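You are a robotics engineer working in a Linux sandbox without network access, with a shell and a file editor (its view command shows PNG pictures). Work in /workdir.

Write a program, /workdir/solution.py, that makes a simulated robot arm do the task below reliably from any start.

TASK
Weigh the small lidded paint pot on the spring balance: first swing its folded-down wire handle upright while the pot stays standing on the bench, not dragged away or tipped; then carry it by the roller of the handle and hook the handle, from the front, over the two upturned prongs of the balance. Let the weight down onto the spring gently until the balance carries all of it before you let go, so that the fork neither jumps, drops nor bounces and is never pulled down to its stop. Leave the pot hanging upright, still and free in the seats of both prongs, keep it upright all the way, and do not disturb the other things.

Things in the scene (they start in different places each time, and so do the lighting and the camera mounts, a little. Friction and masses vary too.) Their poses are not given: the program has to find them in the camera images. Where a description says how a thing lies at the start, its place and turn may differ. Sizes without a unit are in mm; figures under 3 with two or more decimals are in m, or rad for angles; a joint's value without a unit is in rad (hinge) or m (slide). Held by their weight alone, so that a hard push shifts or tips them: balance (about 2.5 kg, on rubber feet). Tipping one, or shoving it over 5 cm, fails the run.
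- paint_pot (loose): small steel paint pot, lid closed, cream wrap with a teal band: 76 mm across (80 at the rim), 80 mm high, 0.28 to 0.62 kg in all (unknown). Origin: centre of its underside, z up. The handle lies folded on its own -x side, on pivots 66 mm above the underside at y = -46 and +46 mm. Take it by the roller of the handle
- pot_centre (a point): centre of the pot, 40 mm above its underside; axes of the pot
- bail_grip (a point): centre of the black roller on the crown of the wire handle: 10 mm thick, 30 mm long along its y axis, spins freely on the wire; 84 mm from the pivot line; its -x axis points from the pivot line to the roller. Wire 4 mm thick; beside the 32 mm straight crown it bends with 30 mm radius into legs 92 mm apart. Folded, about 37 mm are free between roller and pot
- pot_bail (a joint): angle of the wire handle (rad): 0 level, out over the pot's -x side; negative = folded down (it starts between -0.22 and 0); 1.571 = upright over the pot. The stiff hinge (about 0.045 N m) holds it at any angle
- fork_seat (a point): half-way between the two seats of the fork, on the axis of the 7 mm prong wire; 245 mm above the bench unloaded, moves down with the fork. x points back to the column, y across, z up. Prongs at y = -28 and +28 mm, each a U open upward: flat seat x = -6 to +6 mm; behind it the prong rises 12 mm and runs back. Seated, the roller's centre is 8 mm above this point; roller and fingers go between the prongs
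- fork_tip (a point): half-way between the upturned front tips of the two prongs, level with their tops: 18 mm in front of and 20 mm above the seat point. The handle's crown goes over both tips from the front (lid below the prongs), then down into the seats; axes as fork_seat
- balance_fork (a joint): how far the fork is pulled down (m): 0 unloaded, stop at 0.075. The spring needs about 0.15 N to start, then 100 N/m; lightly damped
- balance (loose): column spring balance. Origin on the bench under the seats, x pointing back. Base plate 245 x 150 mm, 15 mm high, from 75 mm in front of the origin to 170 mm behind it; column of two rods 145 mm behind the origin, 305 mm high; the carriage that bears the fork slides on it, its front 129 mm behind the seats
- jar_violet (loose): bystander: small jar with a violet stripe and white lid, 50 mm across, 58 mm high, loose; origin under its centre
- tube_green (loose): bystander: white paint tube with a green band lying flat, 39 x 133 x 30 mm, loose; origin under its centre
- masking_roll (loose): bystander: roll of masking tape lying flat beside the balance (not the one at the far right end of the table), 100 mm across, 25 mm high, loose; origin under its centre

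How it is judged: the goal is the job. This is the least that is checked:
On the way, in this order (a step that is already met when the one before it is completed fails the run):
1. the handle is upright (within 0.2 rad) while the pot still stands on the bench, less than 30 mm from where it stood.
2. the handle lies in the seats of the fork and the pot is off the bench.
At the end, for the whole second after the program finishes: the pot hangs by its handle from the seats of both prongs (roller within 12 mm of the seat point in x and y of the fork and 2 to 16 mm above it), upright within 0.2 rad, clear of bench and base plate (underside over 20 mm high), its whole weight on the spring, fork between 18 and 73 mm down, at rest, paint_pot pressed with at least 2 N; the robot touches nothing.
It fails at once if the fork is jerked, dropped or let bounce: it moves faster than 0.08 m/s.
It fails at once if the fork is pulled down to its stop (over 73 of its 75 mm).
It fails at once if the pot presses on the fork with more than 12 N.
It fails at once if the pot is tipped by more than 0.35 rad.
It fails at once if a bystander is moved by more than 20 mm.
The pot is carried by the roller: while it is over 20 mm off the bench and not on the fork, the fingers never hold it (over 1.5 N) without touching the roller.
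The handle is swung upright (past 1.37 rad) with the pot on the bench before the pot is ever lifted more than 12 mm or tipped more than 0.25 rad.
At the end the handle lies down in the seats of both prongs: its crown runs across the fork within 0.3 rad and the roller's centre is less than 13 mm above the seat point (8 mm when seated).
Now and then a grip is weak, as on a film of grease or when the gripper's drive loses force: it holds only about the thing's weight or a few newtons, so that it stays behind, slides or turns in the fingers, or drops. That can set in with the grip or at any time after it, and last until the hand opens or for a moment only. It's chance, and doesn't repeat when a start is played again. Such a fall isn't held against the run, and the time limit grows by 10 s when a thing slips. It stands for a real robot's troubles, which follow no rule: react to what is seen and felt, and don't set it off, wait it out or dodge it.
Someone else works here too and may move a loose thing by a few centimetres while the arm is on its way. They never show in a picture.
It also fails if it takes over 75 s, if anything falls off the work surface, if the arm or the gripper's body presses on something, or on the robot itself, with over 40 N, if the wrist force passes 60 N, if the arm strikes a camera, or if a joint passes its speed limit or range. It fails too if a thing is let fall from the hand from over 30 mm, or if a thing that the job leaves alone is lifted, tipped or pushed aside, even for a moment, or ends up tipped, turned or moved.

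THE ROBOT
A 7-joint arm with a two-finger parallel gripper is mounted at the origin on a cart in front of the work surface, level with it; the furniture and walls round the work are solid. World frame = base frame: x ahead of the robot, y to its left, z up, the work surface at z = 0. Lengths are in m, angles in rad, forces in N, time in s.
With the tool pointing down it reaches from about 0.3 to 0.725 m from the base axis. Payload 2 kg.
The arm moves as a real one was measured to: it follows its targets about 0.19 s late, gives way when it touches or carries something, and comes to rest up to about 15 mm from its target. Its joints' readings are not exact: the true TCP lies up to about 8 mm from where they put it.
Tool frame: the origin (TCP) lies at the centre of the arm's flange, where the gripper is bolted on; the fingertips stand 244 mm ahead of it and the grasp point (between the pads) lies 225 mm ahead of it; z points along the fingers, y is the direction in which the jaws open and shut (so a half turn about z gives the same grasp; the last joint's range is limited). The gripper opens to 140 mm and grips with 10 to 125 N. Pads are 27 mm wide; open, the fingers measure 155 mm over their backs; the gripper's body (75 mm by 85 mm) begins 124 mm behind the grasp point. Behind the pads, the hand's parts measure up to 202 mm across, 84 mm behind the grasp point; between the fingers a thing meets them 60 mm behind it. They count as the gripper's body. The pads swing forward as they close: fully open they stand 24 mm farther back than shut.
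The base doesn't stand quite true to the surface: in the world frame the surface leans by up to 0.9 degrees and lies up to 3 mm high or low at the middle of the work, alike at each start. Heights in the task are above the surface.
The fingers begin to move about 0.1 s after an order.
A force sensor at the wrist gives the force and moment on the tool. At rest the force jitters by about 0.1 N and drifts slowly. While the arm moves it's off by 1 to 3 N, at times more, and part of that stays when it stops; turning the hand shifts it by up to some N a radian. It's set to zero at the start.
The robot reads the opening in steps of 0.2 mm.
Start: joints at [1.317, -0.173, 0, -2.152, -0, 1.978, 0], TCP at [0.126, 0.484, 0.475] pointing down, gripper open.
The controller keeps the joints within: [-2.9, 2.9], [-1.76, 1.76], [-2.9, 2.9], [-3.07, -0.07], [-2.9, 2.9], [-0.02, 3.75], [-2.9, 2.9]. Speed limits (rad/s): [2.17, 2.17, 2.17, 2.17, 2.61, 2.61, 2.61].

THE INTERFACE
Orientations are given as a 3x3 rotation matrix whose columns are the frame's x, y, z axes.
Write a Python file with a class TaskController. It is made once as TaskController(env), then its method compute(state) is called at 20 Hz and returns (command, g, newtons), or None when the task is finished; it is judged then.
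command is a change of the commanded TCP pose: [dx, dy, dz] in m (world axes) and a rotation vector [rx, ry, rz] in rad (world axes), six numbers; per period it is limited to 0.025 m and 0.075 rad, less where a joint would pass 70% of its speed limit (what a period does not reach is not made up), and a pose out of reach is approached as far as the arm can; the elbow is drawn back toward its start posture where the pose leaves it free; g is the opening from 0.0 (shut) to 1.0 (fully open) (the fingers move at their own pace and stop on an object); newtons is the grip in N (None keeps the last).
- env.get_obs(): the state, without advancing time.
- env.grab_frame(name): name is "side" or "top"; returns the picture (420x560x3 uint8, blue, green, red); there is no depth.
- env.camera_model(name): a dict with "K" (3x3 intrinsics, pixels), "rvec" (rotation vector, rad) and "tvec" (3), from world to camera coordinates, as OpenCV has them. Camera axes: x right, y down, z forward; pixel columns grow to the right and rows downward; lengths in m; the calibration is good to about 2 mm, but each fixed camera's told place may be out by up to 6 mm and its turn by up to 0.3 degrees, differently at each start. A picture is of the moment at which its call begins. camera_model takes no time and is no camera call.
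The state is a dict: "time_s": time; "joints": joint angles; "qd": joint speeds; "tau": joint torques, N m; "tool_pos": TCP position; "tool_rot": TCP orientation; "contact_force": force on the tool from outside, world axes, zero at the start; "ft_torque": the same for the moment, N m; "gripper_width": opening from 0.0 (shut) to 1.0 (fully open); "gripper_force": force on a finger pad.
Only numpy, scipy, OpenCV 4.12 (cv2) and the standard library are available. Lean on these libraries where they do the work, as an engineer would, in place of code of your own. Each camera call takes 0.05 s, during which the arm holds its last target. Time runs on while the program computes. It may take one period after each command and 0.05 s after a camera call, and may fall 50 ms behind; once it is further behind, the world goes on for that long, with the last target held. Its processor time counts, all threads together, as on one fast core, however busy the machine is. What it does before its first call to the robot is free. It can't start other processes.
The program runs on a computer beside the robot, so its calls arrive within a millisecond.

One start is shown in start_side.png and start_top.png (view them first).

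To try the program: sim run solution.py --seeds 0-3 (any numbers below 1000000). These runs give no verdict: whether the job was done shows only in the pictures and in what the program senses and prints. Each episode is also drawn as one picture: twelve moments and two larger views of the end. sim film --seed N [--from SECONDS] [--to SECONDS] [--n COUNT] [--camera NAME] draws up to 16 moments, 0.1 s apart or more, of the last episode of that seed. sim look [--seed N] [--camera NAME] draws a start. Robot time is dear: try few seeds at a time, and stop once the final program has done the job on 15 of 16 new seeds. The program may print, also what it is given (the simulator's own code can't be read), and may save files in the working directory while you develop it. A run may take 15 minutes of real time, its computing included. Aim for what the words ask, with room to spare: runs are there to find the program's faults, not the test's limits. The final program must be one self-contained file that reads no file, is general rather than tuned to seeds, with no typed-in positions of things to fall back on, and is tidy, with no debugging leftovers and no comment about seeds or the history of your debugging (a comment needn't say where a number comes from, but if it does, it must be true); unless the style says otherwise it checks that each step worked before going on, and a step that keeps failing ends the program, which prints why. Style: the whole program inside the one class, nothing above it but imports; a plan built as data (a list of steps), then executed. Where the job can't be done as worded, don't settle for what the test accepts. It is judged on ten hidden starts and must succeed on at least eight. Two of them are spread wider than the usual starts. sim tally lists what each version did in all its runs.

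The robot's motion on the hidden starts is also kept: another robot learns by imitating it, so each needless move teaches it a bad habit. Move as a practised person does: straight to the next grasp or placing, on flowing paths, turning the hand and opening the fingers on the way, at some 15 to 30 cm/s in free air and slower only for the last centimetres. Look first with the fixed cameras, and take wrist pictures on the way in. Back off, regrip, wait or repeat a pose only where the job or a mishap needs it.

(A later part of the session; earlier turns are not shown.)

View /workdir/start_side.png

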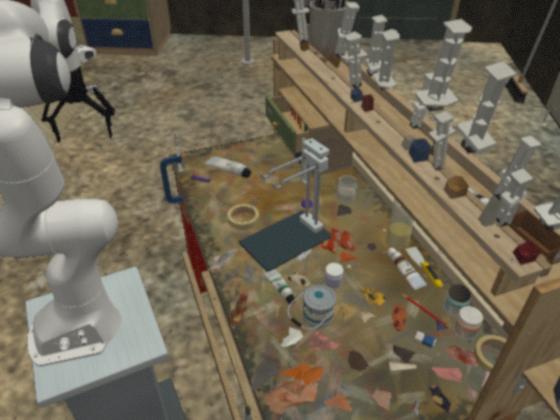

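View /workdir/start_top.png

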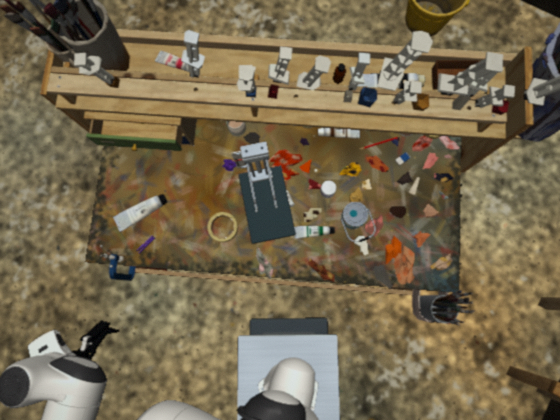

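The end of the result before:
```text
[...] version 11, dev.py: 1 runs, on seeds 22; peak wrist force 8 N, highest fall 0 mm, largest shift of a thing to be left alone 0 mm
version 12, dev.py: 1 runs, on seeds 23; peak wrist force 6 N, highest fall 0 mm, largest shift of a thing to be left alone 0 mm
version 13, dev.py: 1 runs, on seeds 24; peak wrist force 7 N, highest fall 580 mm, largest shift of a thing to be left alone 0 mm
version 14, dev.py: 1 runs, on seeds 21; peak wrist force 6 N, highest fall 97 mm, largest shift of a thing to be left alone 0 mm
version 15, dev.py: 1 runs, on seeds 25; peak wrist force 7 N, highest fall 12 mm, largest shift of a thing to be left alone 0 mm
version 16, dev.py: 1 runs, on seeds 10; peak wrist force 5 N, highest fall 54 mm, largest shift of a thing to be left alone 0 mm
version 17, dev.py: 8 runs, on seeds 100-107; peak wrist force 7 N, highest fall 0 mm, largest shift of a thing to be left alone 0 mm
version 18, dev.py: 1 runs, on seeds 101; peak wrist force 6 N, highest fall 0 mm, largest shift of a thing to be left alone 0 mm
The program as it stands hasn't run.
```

```bash
cd /workdir && sed -n 290,590p solution.py
```

```bash
cd /workdir && sed -n 590,850p solution.py
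```

View /workdir/pics/part_2_101.png

```text
        return f"the handle leans by {lean:.2f} rad" if abs(lean) > 0.13 else None

    def _carry(self):
        """Lifts the pot and brings the crown from the front over both tips of the fork."""
        looks = [(0.3, "side"), (0.15, "side"), (0.115, "top"), (0.09, "side"), (0.055, "side")]
        spheres = np.vstack([self.HAND_SPHERES, self.POT_SPHERES])
        self.airborne, self.load = True, self.MEAN_WEIGHT
        arrived = False
        while not arrived:
            lead = self._lead_point()
            if self.goal[2] < self.pickup[2] + 0.03:
                lead[2] = self.pickup[2] + (0.115 if self.lean == 0 else 0.03)
            entry = [self._fork_pose(-0.066, 0.04), self._fork_pose(-0.024, 0.04),
                     self._fork_pose(0, 0.04), self._fork_pose(0, 0.02)]
            arrived = yield from self._move(
                self._route([self.goal, lead], entry, spheres), 0.22, closing=1.5, end_speed=0.035,
                aim=lambda: self._fork_pose(0, 0.02), looks=looks, inspect=self._watch_carry)
        self.weight = -self._force(6)[2]

    def _guard_load(self):
        force = self._force(4)
        if not self._holding():
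            return "the roller slipped out of the fingers"
        if np.linalg.norm(force[:2]) > 4.5 or not -11 < force[2] < 5.5:
            return "the pot or the hand is caught"
        return self._check_firm() if self._over_pickup() else None

    def _check_carried(self):
        return None if 1.5 < self.weight < 8 else f"the hand carries {self.weight:.1f} N"

    def _lower(self):
        """Lowers the pot until the spring carries it, yielding sideways into the seats."""
        seat = self._fork_pose(0, 0)
        rest, hanging = deque(maxlen=8), [self.weight]
        give = np.zeros(2)
        start, calm = self.now, 0
        while calm < 6 and self.now - start < 8:
            force = self._force(1)
            rest.append(self.hand[2] + (force[2] - self.DESCENT_OFFSET) / self.SPRING)
            if self.hand[2] > seat[2] + 0.012:
                hanging.append(-force[2])
            target = max(np.mean(rest), seat[2] - self.DEEPEST)
            self.goal[2] += np.clip(4 * (target - self.goal[2]), -0.035, 0.02) * self.PERIOD
            side = self._force(3)[:2]
            side *= max(1 - 0.4 / (np.linalg.norm(side) + 1e-9), 0)
            give = np.clip(give + self.YIELD * side * self.PERIOD, -0.008, 0.008)
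            self.goal[:2] += 0.4 * (seat[:2] + give - self.goal[:2])
            calm = calm + 1 if abs(target - self.hand[2]) < 0.0015 else 0
            yield
        # Where the handle met the fork follows from the rise in force, whatever the sensor's zero.
        self.weight, self.balanced = np.mean(hanging), calm >= 6
        sag = (self.weight + self._force(6)[2] - self.PRELOAD) / self.SPRING
        self.seat_error = self.hand[2] + sag - seat[2]
        if self.seat_error > self.SEAT_TOLERANCE:
            self.seat_error += self._watch_slide(self._look("side"))

    def _check_seated(self):
        if not self.balanced:
            return "the load on the spring does not settle"
        if not -1.5 * self.SEAT_TOLERANCE < self.seat_error < self.SEAT_TOLERANCE:
            return f"the handle came to bear {1e3 * self.seat_error:.0f} mm off the seats' height"
        return None

    def _release(self):
        """Eases the grip off, so that friction brakes whatever load is left, and then opens."""
        self.airborne = False
        slack = self.ROLLER + 0.0002
        self.opening = self.width
        while self.opening < self.ROLLER + 0.00003:
            self.opening += 0.12 * (slack - self.opening)
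            yield
        while self.opening < self.RELEASE_WIDTH:
            self.opening = min(self.opening + 0.003, self.RELEASE_WIDTH)
            yield
        yield from self._wait(0.5, until=lambda: self._check_open() is None)

    def _check_open(self):
        return None if self.width > self.RELEASE_WIDTH - 0.005 else "the fingers do not open"

    def _withdraw(self, height=0.07):
        """Draws the open fingers straight back from the roller."""
        back = np.r_[-self._hand_axes(self.goal)[:, 2], 0, 0]
        yield from self._move([self.goal, self.goal + height * back], 0.18)

    def _verify(self):
        """Watches the pot until it hangs still, or until it is plain that it is not there."""
        places, misses, start = deque(maxlen=5), 0, self.now
        self.pot_still = False
        while not self.pot_still and misses < 4 and self.now - start < 5:
            lid = self._see_hanging(self._look("side"))
            misses = misses + 1 if lid is None else 0
            if lid is not None:
                places.append(lid)
                self.pot_still = len(places) == places.maxlen and np.ptp(places, axis=0).max() < 0.3
            yield
        self.pot_hangs = misses < 4

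    def _check_hanging(self):
        if not self.pot_hangs:
            return "the pot is not seen hanging in the seats"
        return None if self.pot_still else "the pot still swings"

    def _wait(self, seconds, until=lambda: False):
        start = self.now
        while self.now - start < seconds - 1e-6 and not until():
            yield

    def _settle(self):
        yield from self._wait(0.8, until=lambda: np.linalg.norm(self.hand - self.goal[:3]) < 0.003)

    # ------------------------------------------------------------------ remedies

    def _clear_view(self):
        """Swings the arm to the left, out of both cameras' way."""
        bearing = min(np.arctan2(self.hand[1], self.hand[0]) + 0.65, 1.3)
        end = np.array([0.36 * np.cos(bearing), 0.36 * np.sin(bearing), 0.3, bearing - 0.5, 0])
        yield from self._move(self._route([self.goal], [end], self.HAND_SPHERES), 0.27)
        yield from self._wait(0.2)
        return "survey"

    def _let_go(self):
        """Opens the hand and takes it off the handle, to see where the pot has got to."""
        self.airborne = self.tipped = self.balanced = False
        self.disturbed, self.opening = True, self.RELEASE_WIDTH
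        yield from self._wait(0.2)
        if self._at_fork():
            return "withdraw"
        if self.goal[2] < 0.21:
            yield from self._withdraw(min(0.06, 0.22 - self.goal[2]))
        yield from self._wait(0.3)
        return "survey"

    def _regrip(self):
        """Takes a new grip on the spot if the roller is still between the fingers."""
        if self.tipped or not self._holding():
            return (yield from self._let_go())
        self.airborne, self.opening = False, self.RELEASE_WIDTH
        yield from self._wait(0.2)
        self._follow_lid(self._look("side"))
        yield from self._move([self.goal, self._grasp_pose()], 0.08)
        yield from self._settle()
        return "grip"

    def _back_out(self):
        """Tries the fork again if the pot is well held, else sets it down for a new grip."""
        yield from self._wait(0.15)
        if self._laden():
            if self._at_fork():
                above = np.r_[self.goal[:2], self._fork_pose(0, 0.04)[2], self.goal[3:]]
                yield from self._move([self.goal, above], 0.035)
            if not self._over_pickup():
                away = -0.06 * self._turn(self.mean[self.BALANCE][self.YAW])[:, 0]
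                yield from self._move([self.goal, self.goal + np.r_[away, 0, 0]], 0.12)
                self._watch_carry(self._look("side"))
                if self._check_firm() is None:
                    return "carry"
            yield from self._set_down()
        return (yield from self._regrip())

    def _set_down(self):
        """Puts the pot back where it was picked up."""
        route = [self.goal, self.pickup]
        if not self._over_pickup():
            route = self._route([self.goal], [self.pickup + [0, 0, 0.12, 0, 0], self.pickup],
                                np.vstack([self.HAND_SPHERES, self.POT_SPHERES]))
        for _ in self._move(route, 0.18, closing=2.2):
            yield
            landed = self.hand[2] < self.pickup[2] + 0.03 and self._force(2)[2] > 0
            if landed or not self._laden():
                break
        self.goal[:3], self.speed = self.hand, 0.0
        yield from self._wait(0.2)

    def _look_again(self):
        """Goes on watching a pot that is on the fork; looks for a lost one on the bench."""
        yield
        return "verify" if self.pot_hangs or self.balanced else "survey"

    # ------------------------------------------------------------------ task geometry

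    @staticmethod
    def _turn(yaw):
        return Rotation.from_euler("z", yaw).as_matrix()

    @staticmethod
    def _ease(fraction):
        fraction = np.clip(fraction, 0, 1)
        return fraction ** 2 * (3 - 2 * fraction)

    @staticmethod
    def _hand_axes(pose):
        """Tool orientation for a hand pose: jaws along the heading, fingers down."""
        turn = Rotation.from_euler("ZY", pose[..., 3:] * [1, -1]).as_matrix()
        return turn @ np.array([[0, 1, 0], [1, 0, 0], [0, 0, -1.0]])

    @staticmethod
    def _place(pose, points):
        """Points (batch, n, 2, 3) given in a thing's own frame, for poses (batch, 7)."""
        turn = Rotation.from_euler("xyz", pose[:, 3:6]).as_matrix()
        flat = points.reshape(len(points), -1, 3) @ turn.transpose(0, 2, 1) + pose[:, None, :3]
        return flat.reshape(len(pose), -1, 2, 3)

    def _pot_point(self, point):
        pot = self.mean[self.POT]
        return pot[:3] + Rotation.from_euler("xyz", pot[3:6]).apply(point)

    def _pivot(self):
        return self._pot_point([0, 0, self.PIVOT_HEIGHT])

    def _roller(self):
        angle = self.mean[self.POT][self.JOINT]
        return self._pot_point([-self.BAIL * np.cos(angle), 0,
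                                self.PIVOT_HEIGHT + self.BAIL * np.sin(angle)])

    def _swing_plane(self):
        """The pot's axes in the plane of the swing: along the jaws' heading, and upward."""
        axes = Rotation.from_euler("xyz", self.mean[self.POT][3:6]).as_matrix()
        return axes[:, 0] * np.cos(self.hold_yaw), axes[:, 2]

    def _handle_lean(self):
        """Angle of the gripped handle from upright."""
        forward, up = self._swing_plane()
        arm = self.hand + self.hold_up * self.UP - self._pivot()
        return np.arctan2(arm @ forward, arm @ up)

    def _choose_grasp(self):
        """Of the two equal grasps takes the one that suits the last joint's range, and leans the
        hand back only if the balance is in its way."""
        roller = self._roller()
        excess = self.mean[self.POT][self.YAW] - np.arctan2(roller[1], roller[0]) - 1.15
        self.hold_yaw = np.pi * np.ceil(excess / np.pi)
        room = {}
        for lean in (0.0, 0.3, 0.55):
            pose = np.r_[self._grasp_pose()[:4], lean]
            raised = np.r_[self._pivot() + self.BAIL * self.UP, pose[3:]]
            clearance = self._clearance(np.array([pose, raised]), self.HAND_SPHERES)
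            room[lean] = min(*clearance, 0.005)
        self.lean = max(room, key=room.get)

    def _grasp_pose(self):
        """The roller between the pads, the fingertips above anything lying flat on the bench."""
        x, y, z = self._roller()
        heading = self.mean[self.POT][self.YAW] - self.hold_yaw
        return np.array([x, y, max(z - 0.003, 0.052), heading, self.lean])

    def _fork_pose(self, ahead, above):
        """Hand pose that puts the roller so far beyond and above its unloaded seat."""
        balance = self.mean[self.BALANCE]
        local = [ahead, -self.hold_across, self.SEATED_ROLLER + above - self.hold_up]
        return np.r_[balance[:3] + self._turn(balance[self.YAW]) @ local, balance[self.YAW], 0]

    def _in_balance_frame(self, points):
        balance = self.mean[self.BALANCE]
        return (points - balance[:3]) @ self._turn(balance[self.YAW])

    def _at_fork(self):
        x, y, z = self._in_balance_frame(self.hand)
        return x > -0.02 and abs(y) < 0.03 and z > 0.17

    def _over_pickup(self):
        return np.linalg.norm(self.hand[:2] - self.pickup[:2]) < 0.02 and not self._at_fork()

    def _holding(self):
        return 0.005 < self.width < 0.014

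    def _laden(self):
        """Whether anything at all, be it only the wire, is still between the fingers."""
        return self.width > 0.0015

    def _force(self, samples):
        return np.mean(list(self.forces)[-samples:], axis=0)

    # ------------------------------------------------------------------ paths

    def _clearance(self, poses, spheres):
        """Distance from the balance for each of the hand poses (n, 5)."""
        local = spheres[:, [1, 0, 2]] * [1, 1, -1]
        centres = poses[:, None, :3] + local @ self._hand_axes(poses).transpose(0, 2, 1)
        centres = self._in_balance_frame(centres)[:, :, None]
        outside = np.maximum(self.BALANCE_BOXES[:, 0] - centres, centres - self.BALANCE_BOXES[:, 1])
        distance = np.linalg.norm(np.maximum(outside, 0), axis=-1).min(axis=-1)
        return (distance - spheres[:, 3]).min(axis=-1)

    @staticmethod
    def _curve(points, count):
        """Samples the smooth curve that the control points (first axis) span."""
        degree = min(2, len(points) - 1)
        knots = np.r_[[0] * degree, np.linspace(0, 1, len(points) - degree + 1), [1] * degree]
        return BSpline(knots, points, degree)(np.linspace(0, 1, count))

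    def _lead_point(self):
        """Control point with which a new path carries on the present motion."""
        return self.goal + np.r_[0.2 * self.velocity * (self.speed > 0), 0, 0]

    def _route(self, head, tail, spheres):
        """Joins head and tail by the via point that gives a quick path clear of the balance."""
        middle = (head[-1] + tail[0]) / 2
        rises = [0, 0.04, 0.08] if self.airborne else [0, 0.06, 0.12, 0.19, 0.26]
        offsets = np.meshgrid(np.arange(-6, 5) * 0.028, np.arange(-2, 3) * 0.04, rises)
        offsets = np.reshape(offsets, (3, -1)).T @ self._turn(np.arctan2(middle[1], middle[0])).T
        controls = np.array([[*head, middle + np.r_[offset, 0, 0], *tail] for offset in offsets])
```

```text
        controls = np.array([[*head, middle + np.r_[offset, 0, 0], *tail] for offset in offsets])
        paths = self._curve(controls.swapaxes(0, 1), 36).swapaxes(0, 1)
        lengths, speeds = self._pace(paths, 0.25)
        room = self._clearance(paths.reshape(-1, 5), spheres).reshape(len(paths), -1)
        margin = 0.025 if self.airborne else 0.05
        cramped = np.maximum(0.37 - np.linalg.norm(paths[..., :2], axis=-1), 0)
        penalty = 6000 * np.maximum(margin - room, 0) ** 2 + 600 * cramped ** 2
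        cost = lengths * (0.5 + 0.125 / speeds + penalty[:, 1:])
        return controls[np.argmin(cost.sum(axis=1))]

    def _acceleration(self):
        return 0.32 if self.airborne else 0.5

    def _elbow_limit(self):
        """Speed that lets a swung-out elbow come back before the shoulder turns singular."""
        return np.interp(abs(self.state["joints"][2]), [0.55, 0.95, 1.15], [0.28, 0.13, 0.06])

    def _pace(self, paths, top_speed):
        """Stride lengths of paths (..., n, 5), turns included, and the speeds the bends allow."""
        strides = np.diff(paths, axis=-2) * [1, 1, 1, 0.15, 0.2]
        lengths = np.linalg.norm(strides, axis=-1) + 1e-9
        directions = strides / lengths[..., None]
        bends = np.linalg.norm(np.gradient(directions, axis=-2), axis=-1) / lengths
        return lengths, np.minimum(top_speed, np.sqrt(self._acceleration() / (bends + 1e-6)))

    def _move(self, controls, top_speed, closing=10.0, end_speed=0.0, aim=None, looks=(),
              inspect=None):
        """Runs the goal along a curve, slowing for bends and for the last centimetres.

        Near the end, the speed is held to a crawl plus `closing` times the distance to go. `looks`
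        lists (distance to go, camera) at which `inspect` gets a picture; if it reports that a thing
        has been moved, the move ends early and returns False. Refinements of the end pose `aim()`
        are blended in on the way.
        """
        path = self._curve(np.array(controls), 150)
        lengths, speeds = self._pace(path, top_speed)
        along, acceleration = np.r_[0, np.cumsum(lengths)], self._acceleration()
        limit = np.minimum(np.r_[speeds, end_speed], 0.035 + closing * (along[-1] - along))
        for i in reversed(range(len(lengths))):
            limit[i] = min(limit[i], np.sqrt(limit[i + 1] ** 2 + 2 * acceleration * lengths[i]))
        pending = [look for look in looks if look[0] < along[-1]]
        done, shift, last = 0.0, np.zeros(5), self.now - self.PERIOD
        while done < along[-1]:
            if pending and along[-1] - done < pending[0][0]:
                moved = inspect(self._look(pending.pop(0)[1]))
                self._sense(self.env.get_obs())
                if moved:
                    return False
            elapsed, last = min(self.now - last, 3 * self.PERIOD), self.now
            allowed = max(min(np.interp(done, along, limit), self._elbow_limit()), 0.015)
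            self.speed = min(self.speed + acceleration * elapsed, allowed)
            done += self.speed * elapsed
            if aim is not None:
                shift += (aim() - path[-1] - shift) * 5 * elapsed * self._ease(done / 0.04)
            self.goal = np.array([np.interp(done, along, column) for column in path.T]) + shift
            yield
        self.speed = 0.0
        return True

    # ------------------------------------------------------------------ the arm

    def _chain(self, joints):
        """Frames of the seven links, (batch, 7, 4, 4), in the robot's frame."""
        frames = np.zeros((len(joints), 7, 4, 4))
        for i, (twist, length, offset) in enumerate(self.LINKS):
            cos, sin, flat = np.cos(joints[:, i]), np.sin(joints[:, i]), float(twist == 0)
            link = np.tile([[0, 0, 0, length], [0, 0, -twist, -offset * twist],
                            [0, 0, flat, offset * flat], [0, 0, 0, 1.0]], (len(joints), 1, 1))
            link[:, 0, 0], link[:, 0, 1] = cos, -sin
            link[:, 1:3, :2] = np.c_[sin, cos][:, None] * [[flat], [twist]]
            frames[:, i] = frames[:, i - 1] @ link if i else link
        return frames

    def _flange(self, estimates, joints):
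        """True flange poses in the bench frame, by the estimated errors of the joint readings."""
        return np.linalg.inv(self.bench) @ self._chain(joints + estimates[:, self.JOINTS])[:, -1]

    def _sense(self, state):
        self.state, self.now = state, state["time_s"]
        self.width = state["gripper_width"] * self.STROKE
        self.hand = (self._flange(self.mean[None], state["joints"])[0] @ [0, 0, self.GRASP, 1])[:3]

    def _start_tracking(self):
        axes = self.state["tool_rot"]
        self.goal = np.r_[self.hand, np.arctan2(axes[1, 1], axes[0, 1]), 0]
        self.history = deque([np.r_[self.now - 1, self.goal]], maxlen=16)
        self.sent_position = self.state["tool_pos"].copy()
        self.sent_turn = Rotation.from_matrix(axes)
        self.reading_error = self.state["tool_pos"] + self.GRASP * axes[:, 2] - self.hand
        self.trim, self.velocity = np.zeros(3), np.zeros(3)
        self.trimming = True
        self.speed = self.load = 0.0

    def _smooth_goal(self, time):
        history = np.array(self.history)
        times = time - self.PERIOD * np.arange(5)
        return self.TAPS @ np.array([np.interp(times, history[:, 0], c) for c in history.T[1:]]).T

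    def _track_goal(self):
        """The command that makes the soft arm follow the goal.

        The target is set ahead by the deflection that friction, damping, inertia and load will
        cause; feedback on the grasp point takes out the rest.
        """
        joints, axes = self.state["joints"], self.state["tool_rot"]
        grasp = self.state["tool_pos"] + self.GRASP * axes[:, 2]
        self.reading_error += 0.25 * (grasp - self.hand - self.reading_error)
        self.history.append(np.r_[self.now, self.goal])
        pose, rate, acceleration = self._smooth_goal(self.now)
        due, due_rate, _ = self._smooth_goal(self.now - self.ARM_DELAY)
        self.velocity = rate[:3]
        error = np.r_[due[:3] + self.reading_error - grasp,
                      Rotation.from_matrix(self._hand_axes(due) @ axes.T).as_rotvec()]

        frames = self._chain(joints[None])[0]
        pins, origins = frames[:, :3, 2], frames[:, :3, 3]
        at_flange, at_grasp = (np.vstack([np.cross(pins, point - origins).T, pins.T])
                               for point in (origins[-1], grasp))
        inverse = np.linalg.pinv(at_grasp)
        wanted = self._hand_axes(pose)
        joint_rates = inverse @ np.r_[rate[:3], rate[3] * self.UP - rate[4] * wanted[:, 0]]
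        elbow_drift = -0.95 * joints[2] * (np.eye(7) - inverse @ at_grasp)[:, 2]
        sliding = np.tanh((joint_rates + elbow_drift + 3.5 * inverse @ error) / 0.012)
        carried = np.clip(-self._force(1)[2], 0, 7) if self.airborne else 0.0
        self.load += 0.3 * (carried - self.load)
        damping = np.diag(self.JOINT_DAMPING) + at_flange.T * self.TOOL_DAMPING @ at_flange
        stiffness = np.diag(self.JOINT_STIFFNESS) + at_flange.T * self.TOOL_STIFFNESS @ at_flange
        torque = (self.JOINT_FRICTION * sliding + damping @ joint_rates
                  + at_flange[:3].T @ (self.TOOL_MASS * acceleration[:3])
                  + at_grasp[2] * (self.load + 2.0))
        lead = at_flange @ np.linalg.solve(stiffness, torque)

        if self.trimming:
            self.trim += 1.3 * self.PERIOD * np.clip(error[:3], -0.004, 0.004)
            self.trim = np.clip(self.trim, -0.012, 0.012)
        feedback = (0.35 * error[:3] + self.trim
                    + 0.04 * (due_rate[:3] - at_grasp[:3] @ self.state["qd"]))
        position = pose[:3] + self.reading_error - self.GRASP * wanted[:, 2] + lead[:3] + feedback
        turn = Rotation.from_rotvec(lead[3:] + 0.6 * error[3:]) * Rotation.from_matrix(wanted)
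        step, spin = position - self.sent_position, (turn * self.sent_turn.inv()).as_rotvec()
        # Stay inside the controller's limits, since it drops whatever exceeds them.
        joint_step = np.linalg.pinv(at_flange) @ np.r_[step, spin] + self.PERIOD * elbow_drift
        excess = max(1, np.linalg.norm(step) / 0.0245, np.linalg.norm(spin) / 0.07,
                     np.abs(joint_step).max() / 0.065)
        step, spin = step / excess, spin / excess
        self.sent_position += step
        self.sent_turn = Rotation.from_rotvec(spin) * self.sent_turn
        return np.r_[step, spin]

    # ------------------------------------------------------------------ outlines
    # An outline maps estimates (batch, 37) and a view to short segments (batch, n, 2, 3) and the
    # probe kind of each. Closed outlines run anticlockwise as the camera sees them.

    @staticmethod
    def _segments(points):
        return np.stack([points[:-1], points[1:]], axis=1)

    def _ring(self, centre, radius, count):
        angles = np.linspace(0, 2 * np.pi, count + 1)
        circle = np.c_[np.cos(angles), np.sin(angles), 0 * angles]
        return self._segments(centre + circle * radius / np.cos(np.pi / count))

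    def _rim_outline(self, estimates, view):
        rim = self._ring(self.LID_HEIGHT * self.UP, self.LID_RADIUS, 28)
        return self._place(estimates[:, self.POT], rim[None]), np.full(28, self.BRIGHT_EDGE)

    def _lid_outline(self, estimates, view):
        rim, kinds = self._rim_outline(estimates, view)
        spot = self._ring(np.r_[self.SPOT_CENTRE, self.LID_HEIGHT], self.SPOT_RADIUS, 12)
        spot = self._place(estimates[:, self.POT], spot[None])
        return np.concatenate([rim, spot], axis=1), np.r_[kinds, [self.DARK_EDGE] * 12]

    def _pot_outline(self, estimates, view):
        lid, kinds = self._lid_outline(estimates, view)
        bend = np.linspace(0.1, np.pi / 2, 8)
        leg = self._segments(np.vstack([
            np.c_[self.BAIL - 0.03 + 0.03 * np.cos(bend), 0.016 + 0.03 * np.sin(bend)],
            np.linspace([0.047, 0.046], [0.02, 0.046], 5)]))
        roller = self._segments(np.linspace([self.BAIL, -0.014], [self.BAIL, 0.014], 15))
        radial, across = np.moveaxis(np.vstack([leg, leg * [1, -1], roller]), -1, 0)
        angle = estimates[:, self.POT][:, self.JOINT, None, None]
        handle = np.stack([-radial * np.cos(angle), across + 0 * angle,
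                           self.PIVOT_HEIGHT + radial * np.sin(angle)], axis=-1)
        return (np.concatenate([lid, self._place(estimates[:, self.POT], handle)], axis=1),
                np.r_[kinds, [self.ANY_LINE] * 2 * len(leg), [self.DARK_LINE] * len(roller)])

    def _rectangle(self, size, height, count):
        near, far, half = size
        corners = np.array([[near, -half], [far, -half], [far, half], [near, half], [near, -half]])
        corners = np.c_[corners, np.full(5, height)]
        return np.vstack([self._segments(np.linspace(a, b, count + 3)[1:-1])
                          for a, b in self._segments(corners)])

    def _balance_outline(self, estimates, view):
        profile = np.vstack([[[-0.018, 0.016], [-0.014, 0.009], [-0.008, 0.001], [-0.003, 0],
                              [0.004, 0], [0.009, 0.003], [0.015, 0.01]],
                             np.linspace([0.024, 0.012], [0.118, 0.012], 12)])
        prongs = np.vstack([self._segments(np.insert(profile + [0, self.SEAT_HEIGHT], 1, y, axis=1))
                            for y in (-0.028, 0.028)])
        head = self._rectangle(self.HEAD, self.HEAD_TOP, 5)
        plate = self._rectangle(self.PLATE, self.PLATE_TOP, 8)
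        # Where a side of the plate faces the camera, its lower edge is the outline.
        pose = estimates[:, self.BALANCE]
        eye = (view["eye"] - pose[0, :3]) @ self._turn(pose[0, self.YAW])
        facing = np.cross(plate[:, 1] - plate[:, 0], eye - plate[:, 0])[:, 2] < 0
        plate[facing, :, 2] = self.PLATE_BOTTOM
        kinds = np.repeat([self.BRIGHT_LINE, self.BRIGHT_EDGE, self.COOL_EDGE],
                          [len(prongs), len(head), len(plate)])
        return self._place(pose, np.vstack([prongs, head, plate])[None]), kinds

    def _hand_outline(self, estimates, view):
        """From above, the round dark cap of the wrist; from the side, the ends of the fingers."""
        flange = self._flange(estimates, view["joints"])
        if view["name"] == "top":
            cap = self._ring(self.CAP_CENTRE, np.r_[self.CAP_RADII, 0], 28)
            local = cap[:, ::-1] @ self._turn(view["joints"][6])
        else:
            inner, outer = view["width"] / 2, view["width"] / 2 + self.PAD_THICKNESS
            spans = [(inner, outer), (-outer, -inner)] if inner > 0.012 else [(-outer, outer)]
            local = np.vstack([self._pad_silhouette(span, flange[0], view) for span in spans])
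        placed = local.reshape(-1, 3) @ flange[:, :3, :3].transpose(0, 2, 1)
        placed += flange[:, None, :3, 3]
        return placed.reshape(len(flange), -1, 2, 3), np.full(len(local), self.DARK_EDGE)

    def _pad_silhouette(self, span, flange, view):
        corners = np.array([[x, y, z] for x in (-self.PAD_HALF_WIDTH, self.PAD_HALF_WIDTH)
                            for y in span for z in (self.FINGERTIP - 0.03, self.FINGERTIP)])
        placed = corners @ flange[:3, :3].T + flange[:3, 3]
        pixels = self._project(self.mean[None], view, placed[None])[0]
        hull = cv2.convexHull(pixels.astype(np.float32), clockwise=True, returnPoints=False)[:, 0]
        edges = self._segments(corners[np.r_[hull, hull[0]]])
        return np.vstack([self._segments(np.linspace(a, b, 2 + int(np.linalg.norm(b - a) / 0.006)))
                          for a, b in edges if max(a[2], b[2]) == self.FINGERTIP])

    # ------------------------------------------------------------------ fitting outlines

    def _camera(self, model):
        turn = cv2.Rodrigues(np.asarray(model["rvec"], float))[0]
        pose = np.c_[turn, np.ravel(model["tvec"])] @ self.bench
        return dict(K=np.asarray(model["K"]), pose=pose, eye=-pose[:, :3].T @ pose[:, 3])

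    def _look(self, name):
        state = self.env.get_obs()
        image = self.env.grab_frame(name).astype(np.float32)
        channels = cv2.GaussianBlur(cv2.transform(image, self.CHANNELS), (3, 3), 0.5)
        return dict(self.cameras[name], name=name, image=image, channels=channels,
                    joints=state["joints"], width=state["gripper_width"] * self.STROKE)

    def _project(self, estimates, view, points):
        """Pixels of points (batch, ..., 3), with the camera errors of each estimate."""
        error = estimates[:, self.CAMERA[view["name"]]]
        pose = Rotation.from_rotvec(error[:, :3]).as_matrix() @ view["pose"]
        pose[:, :, 3] += error[:, 3:]
        matrix = view["K"] @ pose
        rays = points.reshape(len(points), -1, 3) @ matrix[:, :, :3].transpose(0, 2, 1)
        rays += matrix[:, None, :, 3]
        pixels = rays[..., :2] / rays[..., 2:] + estimates[:, None, self.SHIFT[view["name"]]]
        return pixels.reshape(*points.shape[:-1], 2)

    def _probes(self, estimates, view, outline):
        """Pixel, outward normal and kind of each probe of an outline."""
```

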